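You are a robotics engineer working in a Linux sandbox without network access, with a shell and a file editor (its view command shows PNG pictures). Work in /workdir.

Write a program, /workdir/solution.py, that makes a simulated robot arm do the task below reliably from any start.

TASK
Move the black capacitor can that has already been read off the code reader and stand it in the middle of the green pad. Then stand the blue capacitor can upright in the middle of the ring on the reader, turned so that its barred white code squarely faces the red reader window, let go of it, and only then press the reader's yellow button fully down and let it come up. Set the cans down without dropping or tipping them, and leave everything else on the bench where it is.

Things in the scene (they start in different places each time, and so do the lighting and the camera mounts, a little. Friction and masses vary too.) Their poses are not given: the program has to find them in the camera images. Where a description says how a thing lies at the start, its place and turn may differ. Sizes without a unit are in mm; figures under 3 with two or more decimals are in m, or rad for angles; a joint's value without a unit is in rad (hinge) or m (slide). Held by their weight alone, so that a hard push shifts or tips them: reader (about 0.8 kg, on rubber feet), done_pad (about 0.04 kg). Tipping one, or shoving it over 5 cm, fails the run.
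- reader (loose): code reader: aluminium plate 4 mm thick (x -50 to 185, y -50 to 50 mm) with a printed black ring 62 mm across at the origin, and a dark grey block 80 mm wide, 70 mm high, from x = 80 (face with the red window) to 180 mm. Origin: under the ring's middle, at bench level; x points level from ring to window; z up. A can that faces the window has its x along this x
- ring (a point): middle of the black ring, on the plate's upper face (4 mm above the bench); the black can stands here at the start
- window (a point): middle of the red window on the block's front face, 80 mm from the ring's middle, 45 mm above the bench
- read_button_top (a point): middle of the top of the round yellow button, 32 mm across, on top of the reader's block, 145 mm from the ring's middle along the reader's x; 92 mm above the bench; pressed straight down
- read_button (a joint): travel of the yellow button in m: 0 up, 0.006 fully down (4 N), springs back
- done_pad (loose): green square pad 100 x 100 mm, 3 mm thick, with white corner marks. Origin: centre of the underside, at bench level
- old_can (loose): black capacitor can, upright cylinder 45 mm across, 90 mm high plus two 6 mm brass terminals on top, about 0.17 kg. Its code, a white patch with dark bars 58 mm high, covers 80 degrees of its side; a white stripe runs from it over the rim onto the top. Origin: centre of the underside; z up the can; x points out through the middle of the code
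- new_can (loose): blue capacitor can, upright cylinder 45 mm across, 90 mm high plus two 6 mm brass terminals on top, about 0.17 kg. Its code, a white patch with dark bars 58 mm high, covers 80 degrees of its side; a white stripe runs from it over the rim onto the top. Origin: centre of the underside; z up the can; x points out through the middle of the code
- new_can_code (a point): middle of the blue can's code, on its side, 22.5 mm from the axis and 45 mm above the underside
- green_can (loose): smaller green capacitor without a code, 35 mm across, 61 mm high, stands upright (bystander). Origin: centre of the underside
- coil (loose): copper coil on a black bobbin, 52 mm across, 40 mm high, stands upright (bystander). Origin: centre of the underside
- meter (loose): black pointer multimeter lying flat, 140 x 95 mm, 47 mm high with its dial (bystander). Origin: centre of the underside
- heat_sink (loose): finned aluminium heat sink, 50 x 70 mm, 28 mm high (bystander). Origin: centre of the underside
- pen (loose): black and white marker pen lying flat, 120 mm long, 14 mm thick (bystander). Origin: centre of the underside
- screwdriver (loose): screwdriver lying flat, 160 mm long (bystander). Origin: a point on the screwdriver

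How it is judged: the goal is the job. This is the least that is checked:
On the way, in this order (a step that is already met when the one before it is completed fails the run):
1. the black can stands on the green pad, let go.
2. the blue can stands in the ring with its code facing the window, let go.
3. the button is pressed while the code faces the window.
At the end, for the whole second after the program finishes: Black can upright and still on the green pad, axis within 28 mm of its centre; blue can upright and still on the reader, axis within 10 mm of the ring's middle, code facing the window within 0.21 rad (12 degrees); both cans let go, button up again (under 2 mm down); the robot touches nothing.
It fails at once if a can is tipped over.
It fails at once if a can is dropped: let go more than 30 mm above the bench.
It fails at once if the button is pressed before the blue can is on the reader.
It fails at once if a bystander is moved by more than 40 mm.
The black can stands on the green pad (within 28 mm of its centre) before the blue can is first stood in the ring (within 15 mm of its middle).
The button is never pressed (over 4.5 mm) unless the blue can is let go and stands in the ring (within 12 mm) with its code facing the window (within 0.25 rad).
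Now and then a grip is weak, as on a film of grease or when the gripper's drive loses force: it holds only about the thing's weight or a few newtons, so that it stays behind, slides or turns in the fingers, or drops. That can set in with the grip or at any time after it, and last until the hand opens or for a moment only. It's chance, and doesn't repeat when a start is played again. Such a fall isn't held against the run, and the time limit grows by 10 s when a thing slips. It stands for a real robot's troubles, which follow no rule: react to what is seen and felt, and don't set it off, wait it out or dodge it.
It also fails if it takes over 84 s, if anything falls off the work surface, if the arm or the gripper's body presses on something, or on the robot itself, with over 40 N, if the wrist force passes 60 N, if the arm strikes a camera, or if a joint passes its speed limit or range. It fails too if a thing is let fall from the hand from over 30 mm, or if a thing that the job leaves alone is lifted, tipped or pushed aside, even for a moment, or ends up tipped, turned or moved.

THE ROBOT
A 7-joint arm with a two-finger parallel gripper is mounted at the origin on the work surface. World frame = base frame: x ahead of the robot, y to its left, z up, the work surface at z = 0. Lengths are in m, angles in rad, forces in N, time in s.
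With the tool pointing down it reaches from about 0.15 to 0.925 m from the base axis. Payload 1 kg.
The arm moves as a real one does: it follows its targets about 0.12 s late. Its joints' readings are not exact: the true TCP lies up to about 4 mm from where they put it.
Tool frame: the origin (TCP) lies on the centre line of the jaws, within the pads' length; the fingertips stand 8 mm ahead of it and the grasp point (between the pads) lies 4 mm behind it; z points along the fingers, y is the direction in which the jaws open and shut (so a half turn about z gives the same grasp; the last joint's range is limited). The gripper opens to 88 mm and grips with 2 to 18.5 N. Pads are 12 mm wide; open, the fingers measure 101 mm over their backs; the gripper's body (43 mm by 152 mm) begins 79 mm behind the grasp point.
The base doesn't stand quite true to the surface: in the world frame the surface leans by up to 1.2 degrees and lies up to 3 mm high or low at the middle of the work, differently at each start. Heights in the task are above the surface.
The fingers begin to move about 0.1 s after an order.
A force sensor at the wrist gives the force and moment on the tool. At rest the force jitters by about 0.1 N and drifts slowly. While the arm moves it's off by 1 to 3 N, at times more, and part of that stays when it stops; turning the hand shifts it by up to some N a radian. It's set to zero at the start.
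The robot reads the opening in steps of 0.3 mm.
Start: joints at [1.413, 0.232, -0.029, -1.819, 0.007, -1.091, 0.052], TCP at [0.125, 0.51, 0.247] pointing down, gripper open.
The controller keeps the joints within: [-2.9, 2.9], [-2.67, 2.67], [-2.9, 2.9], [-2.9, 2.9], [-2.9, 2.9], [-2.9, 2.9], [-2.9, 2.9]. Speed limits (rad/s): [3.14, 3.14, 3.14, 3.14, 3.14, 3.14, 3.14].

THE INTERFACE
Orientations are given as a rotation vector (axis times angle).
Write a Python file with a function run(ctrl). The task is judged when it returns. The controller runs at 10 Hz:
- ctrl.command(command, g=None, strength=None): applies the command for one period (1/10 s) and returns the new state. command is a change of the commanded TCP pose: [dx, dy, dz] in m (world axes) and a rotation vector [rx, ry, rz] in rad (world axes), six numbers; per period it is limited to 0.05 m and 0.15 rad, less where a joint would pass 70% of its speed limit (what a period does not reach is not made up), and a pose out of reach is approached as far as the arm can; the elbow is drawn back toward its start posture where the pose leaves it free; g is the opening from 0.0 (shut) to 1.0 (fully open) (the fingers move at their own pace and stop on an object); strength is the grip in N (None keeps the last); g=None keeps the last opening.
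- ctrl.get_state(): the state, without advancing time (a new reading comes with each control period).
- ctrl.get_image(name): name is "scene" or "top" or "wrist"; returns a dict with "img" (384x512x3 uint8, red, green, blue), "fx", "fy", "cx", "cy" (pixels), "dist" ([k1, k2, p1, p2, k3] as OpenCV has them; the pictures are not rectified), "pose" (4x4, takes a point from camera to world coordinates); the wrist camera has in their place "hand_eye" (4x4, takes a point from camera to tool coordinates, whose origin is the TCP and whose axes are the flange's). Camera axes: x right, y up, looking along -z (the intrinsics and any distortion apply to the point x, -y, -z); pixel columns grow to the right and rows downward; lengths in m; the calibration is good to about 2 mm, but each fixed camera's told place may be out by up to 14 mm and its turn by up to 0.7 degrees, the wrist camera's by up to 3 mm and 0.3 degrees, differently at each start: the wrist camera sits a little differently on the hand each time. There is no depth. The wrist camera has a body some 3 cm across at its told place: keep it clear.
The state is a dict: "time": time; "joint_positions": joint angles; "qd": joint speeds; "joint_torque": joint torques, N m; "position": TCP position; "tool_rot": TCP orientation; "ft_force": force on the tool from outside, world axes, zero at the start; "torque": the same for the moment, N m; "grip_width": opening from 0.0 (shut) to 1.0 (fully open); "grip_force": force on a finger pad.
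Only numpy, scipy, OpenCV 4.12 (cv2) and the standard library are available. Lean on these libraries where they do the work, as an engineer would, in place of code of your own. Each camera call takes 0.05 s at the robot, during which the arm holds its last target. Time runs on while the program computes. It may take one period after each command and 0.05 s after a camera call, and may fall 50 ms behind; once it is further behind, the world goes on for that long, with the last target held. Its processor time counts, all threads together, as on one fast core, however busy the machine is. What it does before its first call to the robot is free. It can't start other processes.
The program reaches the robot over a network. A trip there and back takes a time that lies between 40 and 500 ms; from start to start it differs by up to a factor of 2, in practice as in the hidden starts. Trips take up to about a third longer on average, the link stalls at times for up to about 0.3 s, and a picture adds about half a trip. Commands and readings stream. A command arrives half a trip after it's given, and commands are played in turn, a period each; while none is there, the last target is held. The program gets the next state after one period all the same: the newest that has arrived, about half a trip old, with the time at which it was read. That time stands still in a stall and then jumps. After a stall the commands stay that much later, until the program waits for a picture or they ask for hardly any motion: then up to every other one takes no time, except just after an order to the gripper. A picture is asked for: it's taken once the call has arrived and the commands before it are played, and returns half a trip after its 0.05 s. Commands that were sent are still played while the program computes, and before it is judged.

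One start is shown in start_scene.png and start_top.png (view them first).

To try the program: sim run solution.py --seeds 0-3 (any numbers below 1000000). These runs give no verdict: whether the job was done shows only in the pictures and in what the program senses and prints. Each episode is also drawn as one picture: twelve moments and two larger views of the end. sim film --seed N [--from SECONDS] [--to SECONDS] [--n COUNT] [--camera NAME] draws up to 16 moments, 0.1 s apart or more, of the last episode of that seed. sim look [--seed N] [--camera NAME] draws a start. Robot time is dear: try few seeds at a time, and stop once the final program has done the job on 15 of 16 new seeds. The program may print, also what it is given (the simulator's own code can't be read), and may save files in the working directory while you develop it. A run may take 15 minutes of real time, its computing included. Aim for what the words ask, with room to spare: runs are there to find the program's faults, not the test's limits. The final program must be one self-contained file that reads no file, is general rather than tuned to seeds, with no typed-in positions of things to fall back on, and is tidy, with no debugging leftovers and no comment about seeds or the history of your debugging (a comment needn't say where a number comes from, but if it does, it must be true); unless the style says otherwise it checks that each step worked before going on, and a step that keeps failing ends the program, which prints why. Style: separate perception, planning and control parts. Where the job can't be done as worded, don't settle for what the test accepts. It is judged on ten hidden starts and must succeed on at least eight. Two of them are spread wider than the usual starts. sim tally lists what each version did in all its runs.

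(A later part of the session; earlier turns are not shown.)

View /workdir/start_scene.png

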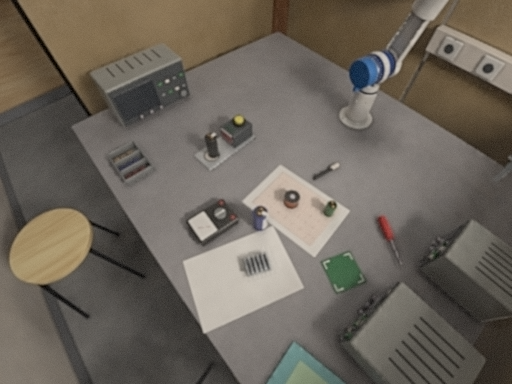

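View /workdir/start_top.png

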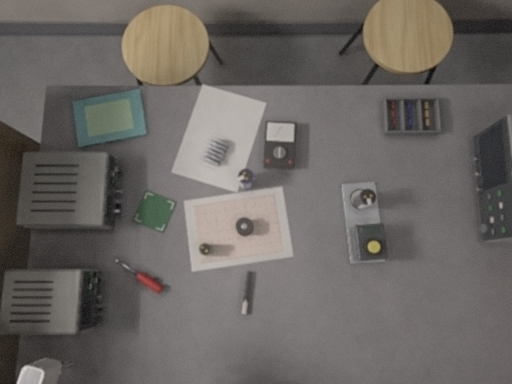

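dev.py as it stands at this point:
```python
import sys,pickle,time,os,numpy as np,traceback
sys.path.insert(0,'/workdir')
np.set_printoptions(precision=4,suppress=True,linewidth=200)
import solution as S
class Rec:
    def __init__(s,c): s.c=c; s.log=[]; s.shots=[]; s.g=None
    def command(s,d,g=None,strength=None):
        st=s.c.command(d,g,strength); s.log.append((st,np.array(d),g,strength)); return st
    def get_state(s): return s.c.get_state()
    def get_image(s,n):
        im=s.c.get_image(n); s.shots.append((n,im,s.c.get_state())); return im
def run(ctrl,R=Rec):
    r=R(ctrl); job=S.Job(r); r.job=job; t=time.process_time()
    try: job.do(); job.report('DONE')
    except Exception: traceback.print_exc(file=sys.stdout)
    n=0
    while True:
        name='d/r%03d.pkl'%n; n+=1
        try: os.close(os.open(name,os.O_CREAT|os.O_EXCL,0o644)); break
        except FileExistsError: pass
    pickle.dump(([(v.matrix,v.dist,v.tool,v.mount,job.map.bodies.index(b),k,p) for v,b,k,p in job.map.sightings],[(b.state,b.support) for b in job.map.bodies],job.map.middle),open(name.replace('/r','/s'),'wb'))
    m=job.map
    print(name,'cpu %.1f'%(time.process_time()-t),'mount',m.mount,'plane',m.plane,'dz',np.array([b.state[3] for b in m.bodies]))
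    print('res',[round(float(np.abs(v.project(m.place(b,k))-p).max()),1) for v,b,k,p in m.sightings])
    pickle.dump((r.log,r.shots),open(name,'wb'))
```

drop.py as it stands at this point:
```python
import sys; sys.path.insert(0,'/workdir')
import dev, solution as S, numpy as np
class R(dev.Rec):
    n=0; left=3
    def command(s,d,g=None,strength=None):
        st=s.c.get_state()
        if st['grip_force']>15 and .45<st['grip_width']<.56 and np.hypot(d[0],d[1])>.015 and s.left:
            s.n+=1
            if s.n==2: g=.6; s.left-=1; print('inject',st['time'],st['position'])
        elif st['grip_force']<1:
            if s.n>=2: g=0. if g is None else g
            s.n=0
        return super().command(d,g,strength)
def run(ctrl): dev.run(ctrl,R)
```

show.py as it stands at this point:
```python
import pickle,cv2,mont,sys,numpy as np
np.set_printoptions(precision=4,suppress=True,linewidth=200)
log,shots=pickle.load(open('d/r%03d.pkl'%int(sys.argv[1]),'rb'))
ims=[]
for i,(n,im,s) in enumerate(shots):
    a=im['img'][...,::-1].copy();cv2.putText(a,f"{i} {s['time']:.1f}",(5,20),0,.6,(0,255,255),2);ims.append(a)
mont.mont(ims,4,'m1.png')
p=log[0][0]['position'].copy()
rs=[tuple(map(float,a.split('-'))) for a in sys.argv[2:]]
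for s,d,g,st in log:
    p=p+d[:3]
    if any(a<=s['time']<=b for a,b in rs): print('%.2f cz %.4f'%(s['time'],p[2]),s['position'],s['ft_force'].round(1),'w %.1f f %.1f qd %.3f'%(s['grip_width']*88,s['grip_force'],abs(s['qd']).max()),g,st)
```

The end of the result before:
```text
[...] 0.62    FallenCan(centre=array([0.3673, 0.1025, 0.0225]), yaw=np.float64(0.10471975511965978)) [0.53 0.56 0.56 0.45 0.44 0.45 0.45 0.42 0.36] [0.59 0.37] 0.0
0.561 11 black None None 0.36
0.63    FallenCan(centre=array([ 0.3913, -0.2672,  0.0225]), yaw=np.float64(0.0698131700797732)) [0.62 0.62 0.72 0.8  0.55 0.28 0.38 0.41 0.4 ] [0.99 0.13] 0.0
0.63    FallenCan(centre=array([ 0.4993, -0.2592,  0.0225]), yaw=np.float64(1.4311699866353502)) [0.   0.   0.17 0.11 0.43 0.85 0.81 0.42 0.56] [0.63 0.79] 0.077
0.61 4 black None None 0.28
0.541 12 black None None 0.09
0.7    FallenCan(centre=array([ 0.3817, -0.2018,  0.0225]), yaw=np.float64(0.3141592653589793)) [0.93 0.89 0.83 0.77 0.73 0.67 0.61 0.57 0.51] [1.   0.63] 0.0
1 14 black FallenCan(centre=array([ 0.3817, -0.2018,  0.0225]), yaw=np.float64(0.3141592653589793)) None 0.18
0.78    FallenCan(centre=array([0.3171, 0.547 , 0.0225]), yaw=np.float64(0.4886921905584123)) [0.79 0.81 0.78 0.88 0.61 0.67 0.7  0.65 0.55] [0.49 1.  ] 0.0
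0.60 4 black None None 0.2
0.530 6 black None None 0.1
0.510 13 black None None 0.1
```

```bash
cd /workdir; cat > drop.py <<'E'
import sys,json; sys.path.insert(0,'/workdir')
import dev, solution as S, numpy as np
cfg=json.load(open('/workdir/cfg.json'))
class R(dev.Rec):
    n=0; grips=0; done=False; timer=0
    def command(s,d,g=None,strength=None):
        st=s.c.get_state()
        if g==0 and strength and strength>15: s.grips+=1
        if s.timer:
            s.timer-=1
            if s.timer==0 and g is None: g=0.
        moving={'carry':np.hypot(d[0],d[1])>.012,'lift':d[2]>.001,'down':d[2]<-.002}[cfg['phase']]
        if not s.done and s.grips==cfg['grip'] and st['grip_force']>15 and .45<st['grip_width']<.56 and moving:
            s.n+=1
            if s.n==cfg['n']: g=cfg.get('g',.56); s.done=True; s.timer=cfg.get('t',4); print('inject',st['time'],st['position'])
        return super().command(d,g,strength)
def run(ctrl): dev.run(ctrl,R)
E
echo '{"grip":1,"phase":"carry","n":3}' > cfg.json; sim run drop.py --seeds 24-25
```

```text
seed 24: ran (77.9 s, 1.3 s of it while the program computed)
  peaks (forces smoothed over 0.04 s; joint_speed as a share of its limit): {'wrist_N': 20.87, 'joint_speed': 0.44}
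  printed:
    inject 13.8417 [ 0.5019 -0.2346  0.1736]
     14.2 s  the black can slipped on the way
     18.8 s  the black can has fallen over
     40.2 s  the black can stands 310.5 mm from its goal
     54.7 s  the black can stands 1.1 mm from its goal
     69.2 s  the blue can stands 5.0 mm from its goal, turned by -1.1 deg
     76.4 s  the button met its stop 10.3 mm down
     76.4 s  DONE
    d/r008.pkl cpu 3.2 mount [ 0.0004  0.0024  0.0006 -0.0044  0.0089 -0.0102] plane [-0.0001  0.005   0.0105] dz [-0.      0.0002  0.0006 -0.0007  0.      0.     -0.0001]
    res [1.0, 0.3, 2.0, 0.6, 0.7, 1.8, 0.3, 1.1, 0.7, 0.3, 0.4, 0.3, 0.1, 0.9, 0.2, 0.5, 0.4, 2.7, 0.6]
seed 25: ran (50.33 s, 1.03 s of it while the program computed)
  peaks (forces smoothed over 0.04 s; joint_speed as a share of its limit): {'wrist_N': 15.24, 'joint_speed': 0.53}
  printed:
    inject 13.1917 [ 0.5035 -0.1099  0.1807]
     13.6 s  the black can slipped on the way
     15.5 s  the black can stands 462.0 mm from its goal
     28.3 s  the black can stands 1.0 mm from its goal
     43.3 s  the blue can stands 1.6 mm from its goal, turned by 0.4 deg
     48.9 s  the button met its stop 3.8 mm down
     48.9 s  DONE
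    d/r007.pkl cpu 2.4 mount [-0.0001 -0.0009  0.0003 -0.0033  0.0111 -0.0121] plane [ 0.0022  0.002  -0.0056] dz [ 0.0001 -0.     -0.0002  0.0007 -0.0003  0.      0.0001]
    res [1.7, 0.4, 1.8, 0.7, 0.7, 1.0, 0.6, 1.1, 0.3, 0.6, 0.6, 0.7, 0.2, 0.8, 0.5, 0.5, 0.4, 0.6, 0.8]
seed 24 drawn, picture: /workdir/pics/film_11_24.png
seed 25 drawn, picture: /workdir/pics/film_11_25.png
2 run
```

View /workdir/pics/film_11_24.png

```bash
cd /workdir; python3 show.py 8; python3 - <<'E'
import pickle,numpy as np
np.set_printoptions(precision=3,suppress=True,linewidth=200)
log,shots=pickle.load(open('d/r008.pkl','rb'))
for s,d,g,st in log[::4]:
    if 18<s['time']<77: print('%.1f'%s['time'],s['position'],'cmd %.3f %.3f'%(np.linalg.norm(d[:3]),np.linalg.norm(d[3:])),s['ft_force'].round(1),'w %.0f'%(88*s['grip_width']),s['joint_positions'][4:])
E
```

View /workdir/m1.png

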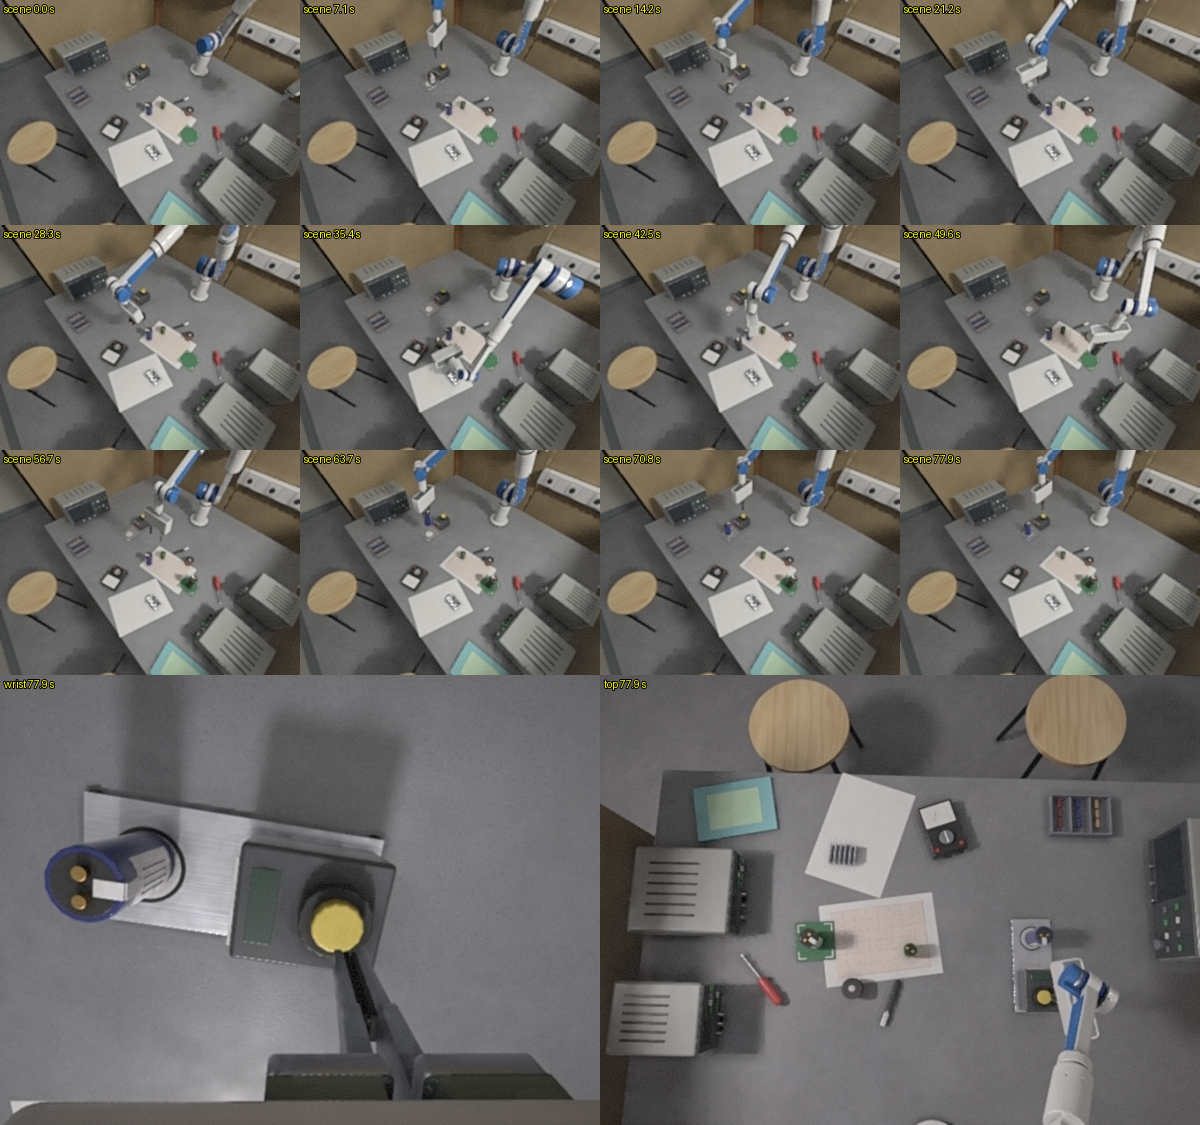

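```text
18.3 [ 0.514 -0.118  0.231] cmd 0.004 0.003 [ 0.2  1.  -1.1] w 72 [ 0.008 -1.059  0.005]
19.0 [ 0.502 -0.105  0.214] cmd 0.000 0.000 [ 0.7  0.3 -0.1] w 72 [ 0.007 -1.013  0.007]
19.4 [ 0.504 -0.105  0.213] cmd 0.006 0.119 [0.6 0.6 0.3] w 66 [ 0.004 -1.011 -0.073]
19.8 [ 0.525 -0.099  0.204] cmd 0.006 0.119 [-0.4  0.1  0. ] w 66 [-0.018 -1.002 -0.466]
20.2 [ 0.548 -0.092  0.193] cmd 0.006 0.119 [-0.2  0.2  1.1] w 66 [-0.048 -0.995 -0.907]
20.6 [ 0.571 -0.086  0.184] cmd 0.003 0.059 [-0.5 -0.2 -0.4] w 66 [-0.081 -0.991 -1.324]
21.0 [ 0.581 -0.084  0.179] cmd 0.005 0.054 [ 0.3 -0.2  0.4] w 66 [-0.103 -0.988 -1.496]
21.4 [ 0.582 -0.082  0.164] cmd 0.006 0.062 [ 0.1  0.2 -0.3] w 66 [-0.246 -0.962 -1.359]
21.8 [ 0.582 -0.084  0.146] cmd 0.001 0.009 [ 0.4  0.1 -0. ] w 66 [-0.437 -0.955 -1.161]
22.2 [ 0.582 -0.083  0.13 ] cmd 0.000 0.000 [0.1 0.5 0. ] w 66 [-0.572 -0.97  -1.011]
22.6 [ 0.581 -0.084  0.129] cmd 0.004 0.000 [-0.1  0.5 -0.2] w 66 [-0.564 -0.967 -1.016]
23.0 [ 0.582 -0.084  0.125] cmd 0.008 0.000 [-0.1  0.7  0.7] w 66 [-0.556 -0.953 -1.02 ]
23.4 [ 0.582 -0.084  0.095] cmd 0.008 0.000 [-0.3 -0.1 -0. ] w 66 [-0.56  -0.898 -0.994]
23.8 [ 0.582 -0.084  0.063] cmd 0.008 0.000 [-0.2  0.1 -0.2] w 66 [-0.566 -0.84  -0.967]
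24.2 [ 0.581 -0.084  0.034] cmd 0.000 0.000 [ 0.1 -0.  -0.6] w 66 [-0.57  -0.786 -0.941]
24.6 [ 0.581 -0.084  0.02 ] cmd 0.000 0.000 [-0.   0.1  0.1] w 66 [-0.565 -0.76  -0.935]
25.0 [ 0.581 -0.084  0.02 ] cmd 0.007 0.000 [-0.3  0.1 -0.3] w 44 [-0.554 -0.757 -0.944]
25.4 [ 0.581 -0.084  0.029] cmd 0.014 0.000 [ 0.2  0.3 -2.8] w 44 [-0.54  -0.772 -0.963]
25.8 [ 0.582 -0.084  0.086] cmd 0.014 0.000 [ 0.1  0.5 -1.2] w 44 [-0.512 -0.864 -1.027]
26.2 [ 0.581 -0.085  0.14 ] cmd 0.002 0.000 [-1.2 -0.5 -1.3] w 44 [-0.489 -0.96  -1.085]
26.6 [ 0.581 -0.084  0.179] cmd 0.005 0.096 [-0.2  0.6 -1.2] w 44 [-0.474 -1.032 -1.123]
27.0 [ 0.588 -0.072  0.18 ] cmd 0.005 0.096 [-1.1  0.8 -0.8] w 44 [-0.365 -1.145 -1.001]
27.4 [ 0.597 -0.055  0.179] cmd 0.005 0.096 [-0.3  0.6 -0.5] w 44 [-0.201 -1.285 -0.767]
27.7 [ 0.604 -0.043  0.179] cmd 0.005 0.096 [ 0.9  0.4 -1.9] w 44 [-0.085 -1.349 -0.561]
28.2 [ 0.614 -0.024  0.179] cmd 0.005 0.096 [ 0.4 -0.  -1.7] w 44 [ 0.072 -1.373 -0.207]
28.6 [ 0.624 -0.009  0.179] cmd 0.005 0.096 [ 0.9  0.1 -1.7] w 44 [ 0.171 -1.332  0.104]
29.0 [0.634 0.006 0.179] cmd 0.005 0.096 [ 0.6  0.5 -1.5] w 44 [ 0.245 -1.246  0.481]
29.4 [0.642 0.022 0.179] cmd 0.005 0.096 [ 1.1  0.2 -1.4] w 44 [ 0.272 -1.16   0.862]
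29.8 [0.651 0.039 0.18 ] cmd 0.004 0.083 [ 1.6  0.5 -1.5] w 44 [ 0.264 -1.098  1.284]
30.2 [0.659 0.054 0.179] cmd 0.000 0.033 [ 1.3 -0.4 -0.6] w 44 [ 0.236 -1.086  1.688]
30.6 [0.66  0.053 0.18 ] cmd 0.000 0.067 [ 1.  -0.7 -1.5] w 44 [ 0.164 -1.098  1.821]
31.0 [0.661 0.056 0.179] cmd 0.000 0.067 [ 1.6  0.  -1.5] w 44 [-0.05  -1.189  1.995]
31.4 [0.661 0.056 0.179] cmd 0.000 0.067 [ 0.5 -0.  -1.6] w 44 [-0.24  -1.316  2.129]
31.8 [0.661 0.056 0.178] cmd 0.000 0.033 [ 0.3 -0.  -1.6] w 44 [-0.396 -1.452  2.214]
32.2 [0.661 0.056 0.178] cmd 0.000 0.000 [ 1.3  0.1 -1.4] w 44 [-0.509 -1.561  2.259]
32.6 [0.661 0.055 0.179] cmd 0.002 0.000 [ 0.8  0.2 -1.8] w 44 [-0.532 -1.576  2.271]
33.0 [0.661 0.055 0.178] cmd 0.011 0.000 [ 0.9  0.6 -1.6] w 44 [-0.544 -1.58   2.283]
33.4 [0.661 0.055 0.139] cmd 0.011 0.000 [ 0.2  1.3 -1.9] w 44 [-0.545 -1.546  2.325]
33.8 [0.661 0.055 0.094] cmd 0.002 0.000 [ 1.2  0.4 -1.8] w 44 [-0.544 -1.508  2.373]
34.2 [0.661 0.055 0.066] cmd 0.000 0.000 [ 0.7  0.  -1.6] w 45 [-0.546 -1.487  2.401]
34.6 [0.661 0.055 0.065] cmd 0.001 0.000 [ 0.8  0.2 -1.4] w 45 [-0.553 -1.489  2.407]
35.0 [0.661 0.055 0.064] cmd 0.001 0.000 [ 0.8  0.4 -1.5] w 45 [-0.558 -1.489  2.412]
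35.4 [0.661 0.054 0.06 ] cmd 0.001 0.000 [0.4 0.1 0.3] w 45 [-0.563 -1.489  2.419]
35.8 [0.661 0.052 0.059] cmd 0.000 0.000 [0.1 0.2 8.1] w 44 [-0.569 -1.49   2.425]
36.2 [0.661 0.055 0.053] cmd 0.002 0.000 [ 1.2  0.3 -0.1] w 72 [-0.569 -1.486  2.428]
36.6 [0.66  0.054 0.056] cmd 0.018 0.000 [ 1.2  0.4 -0.4] w 72 [-0.572 -1.491  2.427]
37.0 [0.66  0.054 0.117] cmd 0.002 0.000 [ 1.2 -0.1  0.4] w 72 [-0.584 -1.544  2.377]
37.4 [0.661 0.055 0.159] cmd 0.000 0.067 [ 0.9 -0.3 -0.3] w 72 [-0.593 -1.584  2.338]
37.8 [0.661 0.055 0.16 ] cmd 0.000 0.067 [ 0.9  0.5 -0.1] w 72 [-0.527 -1.499  2.317]
38.2 [0.661 0.054 0.161] cmd 0.000 0.067 [ 0.9 -0.3 -0.2] w 72 [-0.407 -1.352  2.259]
38.6 [0.661 0.054 0.161] cmd 0.000 0.067 [ 0.6 -0.  -0.1] w 72 [-0.261 -1.206  2.161]
39.0 [0.661 0.054 0.161] cmd 0.000 0.000 [ 1.  -0.  -0.1] w 72 [-0.075 -1.073  2.008]
39.4 [0.661 0.054 0.16 ] cmd 0.000 0.000 [ 0.5  0.2 -0.1] w 72 [ 0.003 -1.03   1.939]
39.8 [0.661 0.055 0.16 ] cmd 0.000 0.000 [0.7 0.1 0. ] w 72 [ 0.001 -1.029  1.941]
40.6 [0.655 0.058 0.161] cmd 0.010 0.112 [ 0.9 -0.3 -0.1] w 72 [-0.014 -1.025  1.879]
41.0 [0.626 0.079 0.169] cmd 0.010 0.112 [0.9 2.  0. ] w 72 [-0.058 -1.01   1.541]
41.4 [0.6   0.098 0.175] cmd 0.000 0.000 [1.3 0.8 0.3] w 72 [-0.081 -1.     1.235]
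42.1 [0.598 0.099 0.175] cmd 0.003 0.059 [0.8 0.6 0. ] w 72 [-0.073 -0.999  1.193]
42.5 [0.607 0.092 0.168] cmd 0.005 0.119 [-0.1  1.1  0. ] w 72 [-0.093 -0.993  0.912]
42.9 [0.622 0.082 0.157] cmd 0.005 0.119 [-0.1  0.9 -0.2] w 72 [-0.133 -0.986  0.469]
43.3 [0.636 0.071 0.147] cmd 0.005 0.119 [-0.   0.9 -1.2] w 72 [-0.173 -0.981  0.045]
43.7 [0.65  0.061 0.135] cmd 0.005 0.102 [-0.9 -0.  -0.7] w 72 [-0.215 -0.979 -0.406]
44.1 [0.662 0.053 0.126] cmd 0.000 0.000 [-0.  -0.1  0.3] w 72 [-0.24  -0.978 -0.757]
44.8 [0.663 0.052 0.123] cmd 0.011 0.000 [0.2 0.7 0.3] w 72 [-0.208 -0.967 -0.806]
45.2 [0.662 0.052 0.079] cmd 0.007 0.000 [-0.5 -0.   0.3] w 72 [-0.199 -0.888 -0.815]
45.6 [0.661 0.052 0.06 ] cmd 0.000 0.000 [-0.1  0.3 -0.1] w 72 [-0.182 -0.852 -0.829]
46.0 [0.662 0.052 0.06 ] cmd 0.007 0.000 [-0.   0.3 -1.4] w 45 [-0.159 -0.851 -0.848]
46.4 [0.663 0.052 0.092] cmd 0.014 0.000 [ 0.2  1.3 -0.7] w 45 [-0.132 -0.904 -0.869]
46.8 [0.662 0.052 0.141] cmd 0.007 0.000 [-0.5 -0.  -1.2] w 45 [-0.106 -0.994 -0.89 ]
47.2 [0.662 0.052 0.172] cmd 0.000 0.000 [ 0.1  0.4 -1.8] w 45 [-0.087 -1.051 -0.905]
47.9 [0.66  0.057 0.174] cmd 0.016 0.006 [ 0.4 -0.4 -1.4] w 45 [-0.076 -1.052 -0.903]
48.3 [0.624 0.111 0.176] cmd 0.021 0.008 [-0.1  0.7 -2.4] w 45 [-0.062 -1.026 -0.796]
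48.7 [0.579 0.178 0.176] cmd 0.021 0.008 [-0.5  0.1 -1.2] w 45 [-0.053 -1.    -0.644]
49.1 [0.533 0.247 0.177] cmd 0.020 0.008 [-0.8  0.4 -1.2] w 45 [-0.048 -0.984 -0.476]
49.5 [0.495 0.304 0.177] cmd 0.001 0.000 [-0.5  0.7 -2. ] w 45 [-0.047 -0.978 -0.336]
49.9 [0.491 0.311 0.176] cmd 0.015 0.000 [ 0.2  0.6 -1.1] w 45 [-0.043 -0.974 -0.317]
50.3 [0.49  0.311 0.134] cmd 0.000 0.000 [-0.5  0.6 -1.9] w 45 [-0.042 -0.892 -0.317]
51.0 [0.49  0.311 0.117] cmd 0.005 0.000 [-0.1  0.2 -1.5] w 45 [-0.036 -0.857 -0.324]
51.4 [0.491 0.311 0.093] cmd 0.008 0.000 [-0.4 -0.1 -2.2] w 45 [-0.034 -0.809 -0.326]
51.8 [0.491 0.311 0.07 ] cmd 0.000 0.000 [ 0.2  0.6 -1.3] w 45 [-0.031 -0.764 -0.329]
52.2 [0.491 0.311 0.069] cmd 0.001 0.000 [ 0.1  0.6 -1.2] w 45 [-0.027 -0.762 -0.333]
52.6 [0.491 0.311 0.066] cmd 0.001 0.000 [ 0.3  0.4 -1.2] w 45 [-0.023 -0.755 -0.336]
52.9 [0.491 0.311 0.065] cmd 0.000 0.000 [-1.4 -0.2  7.1] w 45 [-0.021 -0.753 -0.338]
53.4 [0.491 0.311 0.065] cmd 0.000 0.000 [ 0.1  0.2 -0.1] w 64 [-0.018 -0.753 -0.341]
53.8 [0.49  0.31  0.065] cmd 0.017 0.000 [ 0.   0.4 -0.1] w 72 [-0.015 -0.755 -0.343]
54.2 [0.491 0.311 0.109] cmd 0.000 0.000 [ 0.3 -0.2 -0.6] w 72 [-0.011 -0.841 -0.347]
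55.1 [0.49  0.31  0.132] cmd 0.016 0.045 [-0.3 -0.3 -0.5] w 72 [-0.007 -0.889 -0.347]
55.5 [0.492 0.249 0.157] cmd 0.032 0.091 [-0.5  0.6 -0.7] w 72 [ 0.028 -0.914 -0.244]
55.9 [0.492 0.119 0.167] cmd 0.032 0.091 [ 1.1  1.3 -0.2] w 72 [ 0.07  -0.905 -0.145]
56.3 [0.492 0.014 0.175] cmd 0.000 0.000 [-0.4  0.4 -0.1] w 72 [ 0.094 -0.915 -0.08 ]
56.9 [0.493 0.008 0.175] cmd 0.006 0.057 [ 0.1  0.5 -0.2] w 72 [ 0.084 -0.916 -0.067]
57.3 [0.514 0.017 0.16 ] cmd 0.012 0.115 [ 0.7 -0.3  0.2] w 72 [ 0.061 -0.896 -0.31 ]
57.7 [0.55  0.031 0.136] cmd 0.006 0.057 [ 0.4  0.2 -0. ] w 72 [ 0.015 -0.871 -0.694]
58.1 [0.566 0.036 0.126] cmd 0.000 0.000 [0.1 0.5 0.1] w 72 [-0.008 -0.863 -0.855]
58.8 [0.569 0.037 0.118] cmd 0.013 0.000 [-0.2  0.6  0.6] w 72 [-0.007 -0.843 -0.859]
59.2 [0.567 0.037 0.069] cmd 0.002 0.000 [-0.2  0.8  0.6] w 72 [-0.006 -0.749 -0.859]
59.6 [0.567 0.037 0.059] cmd 0.000 0.000 [0.1 0.3 0. ] w 61 [-0.005 -0.728 -0.86 ]
60.0 [0.566 0.037 0.06 ] cmd 0.012 0.000 [-0.1  0.5 -2.2] w 44 [-0.003 -0.733 -0.861]
60.4 [0.567 0.037 0.106] cmd 0.014 0.000 [-0.5  0.6 -1.5] w 44 [-0.001 -0.823 -0.863]
60.8 [0.567 0.037 0.159] cmd 0.002 0.000 [ 0.5  0.8 -0.7] w 44 [ 0.    -0.931 -0.864]
61.4 [0.567 0.037 0.171] cmd 0.001 0.006 [ 0.2  0.3 -1.5] w 44 [ 0.001 -0.957 -0.865]
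61.8 [0.565 0.025 0.174] cmd 0.014 0.113 [-0.3  0.5 -1.9] w 44 [ 0.013 -0.962 -0.79 ]
62.2 [ 0.557 -0.025  0.176] cmd 0.015 0.119 [-0.4  0.4 -2.2] w 44 [ 0.055 -0.957 -0.496]
62.6 [ 0.547 -0.074  0.175] cmd 0.015 0.119 [ 0.3  1.  -1.6] w 44 [ 0.094 -0.955 -0.214]
63.0 [ 0.536 -0.129  0.174] cmd 0.015 0.119 [ 0.4  1.1 -1.2] w 44 [ 0.135 -0.956  0.108]
63.4 [ 0.525 -0.187  0.173] cmd 0.014 0.113 [ 0.6  0.1 -1.9] w 44 [ 0.177 -0.965  0.444]
63.8 [ 0.516 -0.238  0.172] cmd 0.001 0.006 [ 0.7  1.  -1.5] w 44 [ 0.21  -0.977  0.745]
64.2 [ 0.514 -0.251  0.168] cmd 0.015 0.000 [ 0.8  0.7 -1.3] w 44 [ 0.194 -0.969  0.834]
64.6 [ 0.513 -0.25   0.121] cmd 0.000 0.000 [ 0.7 -0.1 -2.1] w 44 [ 0.186 -0.874  0.841]
65.2 [ 0.513 -0.251  0.112] cmd 0.005 0.000 [ 0.7  0.  -1.6] w 44 [ 0.156 -0.852  0.865]
65.6 [ 0.513 -0.251  0.092] cmd 0.008 0.000 [ 0.9  0.2 -1.2] w 44 [ 0.144 -0.807  0.874]
66.1 [ 0.513 -0.251  0.066] cmd 0.000 0.000 [ 0.9  0.2 -1.2] w 45 [ 0.132 -0.756  0.884]
66.5 [ 0.513 -0.251  0.064] cmd 0.001 0.000 [ 0.7  0.2 -1.5] w 45 [ 0.115 -0.751  0.898]
66.9 [ 0.513 -0.251  0.062] cmd 0.001 0.000 [ 0.7  0.2 -1.6] w 45 [ 0.099 -0.744  0.911]
67.2 [ 0.513 -0.251  0.059] cmd 0.001 0.000 [ 0.4 -0.1 -1.6] w 45 [ 0.087 -0.736  0.922]
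67.6 [ 0.513 -0.254  0.058] cmd 0.000 0.000 [-2.3  0.2 10.1] w 45 [ 0.076 -0.732  0.93 ]
68.0 [ 0.513 -0.251  0.058] cmd 0.002 0.000 [ 0.7  0.2 -0.2] w 71 [ 0.065 -0.734  0.94 ]
68.5 [ 0.512 -0.251  0.081] cmd 0.014 0.000 [ 1.2  0.3 -0.6] w 72 [ 0.053 -0.78   0.95 ]
68.9 [ 0.513 -0.251  0.125] cmd 0.000 0.000 [ 1.   0.2 -0.2] w 72 [ 0.041 -0.865  0.961]
69.6 [ 0.513 -0.251  0.126] cmd 0.014 0.000 [ 1.1  0.5 -0.2] w 59 [ 0.035 -0.868  0.965]
70.0 [ 0.45  -0.252  0.134] cmd 0.025 0.000 [ 1.6  0.8 -0.5] w 1 [ 0.036 -0.837  0.911]
70.4 [ 0.371 -0.254  0.144] cmd 0.000 0.000 [0.8 0.1 0. ] w 0 [ 0.037 -0.815  0.832]
71.1 [ 0.369 -0.255  0.143] cmd 0.007 0.000 [ 0.6 -0.   0.2] w 0 [ 0.035 -0.809  0.83 ]
71.5 [ 0.369 -0.255  0.117] cmd 0.004 0.000 [ 0.6  0.3 -0. ] w 0 [ 0.04  -0.747  0.823]
71.9 [ 0.369 -0.256  0.103] cmd 0.000 0.000 [ 0.6  0.4 -0.3] w 0 [ 0.042 -0.714  0.82 ]
72.3 [ 0.369 -0.256  0.102] cmd 0.001 0.000 [0.6 0.2 0. ] w 0 [ 0.04  -0.711  0.822]
72.7 [ 0.369 -0.256  0.101] cmd 0.001 0.000 [ 0.9  0.2 -0. ] w 0 [ 0.039 -0.707  0.822]
73.1 [ 0.369 -0.256  0.098] cmd 0.001 0.000 [0.7 0.2 0.1] w 0 [ 0.039 -0.702  0.823]
73.5 [ 0.369 -0.256  0.096] cmd 0.001 0.000 [1.  0.3 0. ] w 0 [ 0.038 -0.696  0.824]
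73.9 [ 0.369 -0.256  0.094] cmd 0.001 0.000 [0.3 0.3 1. ] w 0 [ 0.037 -0.69   0.825]
74.3 [ 0.369 -0.256  0.091] cmd 0.001 0.000 [0.2 0.8 2.4] w 0 [ 0.037 -0.684  0.825]
74.7 [ 0.369 -0.256  0.089] cmd 0.001 0.000 [-0.   1.1  3.5] w 0 [ 0.037 -0.678  0.825]
75.1 [ 0.369 -0.256  0.088] cmd 0.001 0.000 [-2.   3.5 13. ] w 0 [ 0.037 -0.675  0.825]
75.5 [ 0.369 -0.256  0.088] cmd 0.010 0.000 [-0.   1.2  4.6] w 0 [ 0.036 -0.675  0.826]
75.9 [ 0.369 -0.256  0.121] cmd 0.001 0.000 [ 0.4 -0.3 -0.2] w 0 [ 0.028 -0.759  0.833]
76.3 [ 0.369 -0.256  0.143] cmd 0.000 0.000 [ 0.8  0.1 -0.3] w 0 [ 0.024 -0.811  0.837]
```

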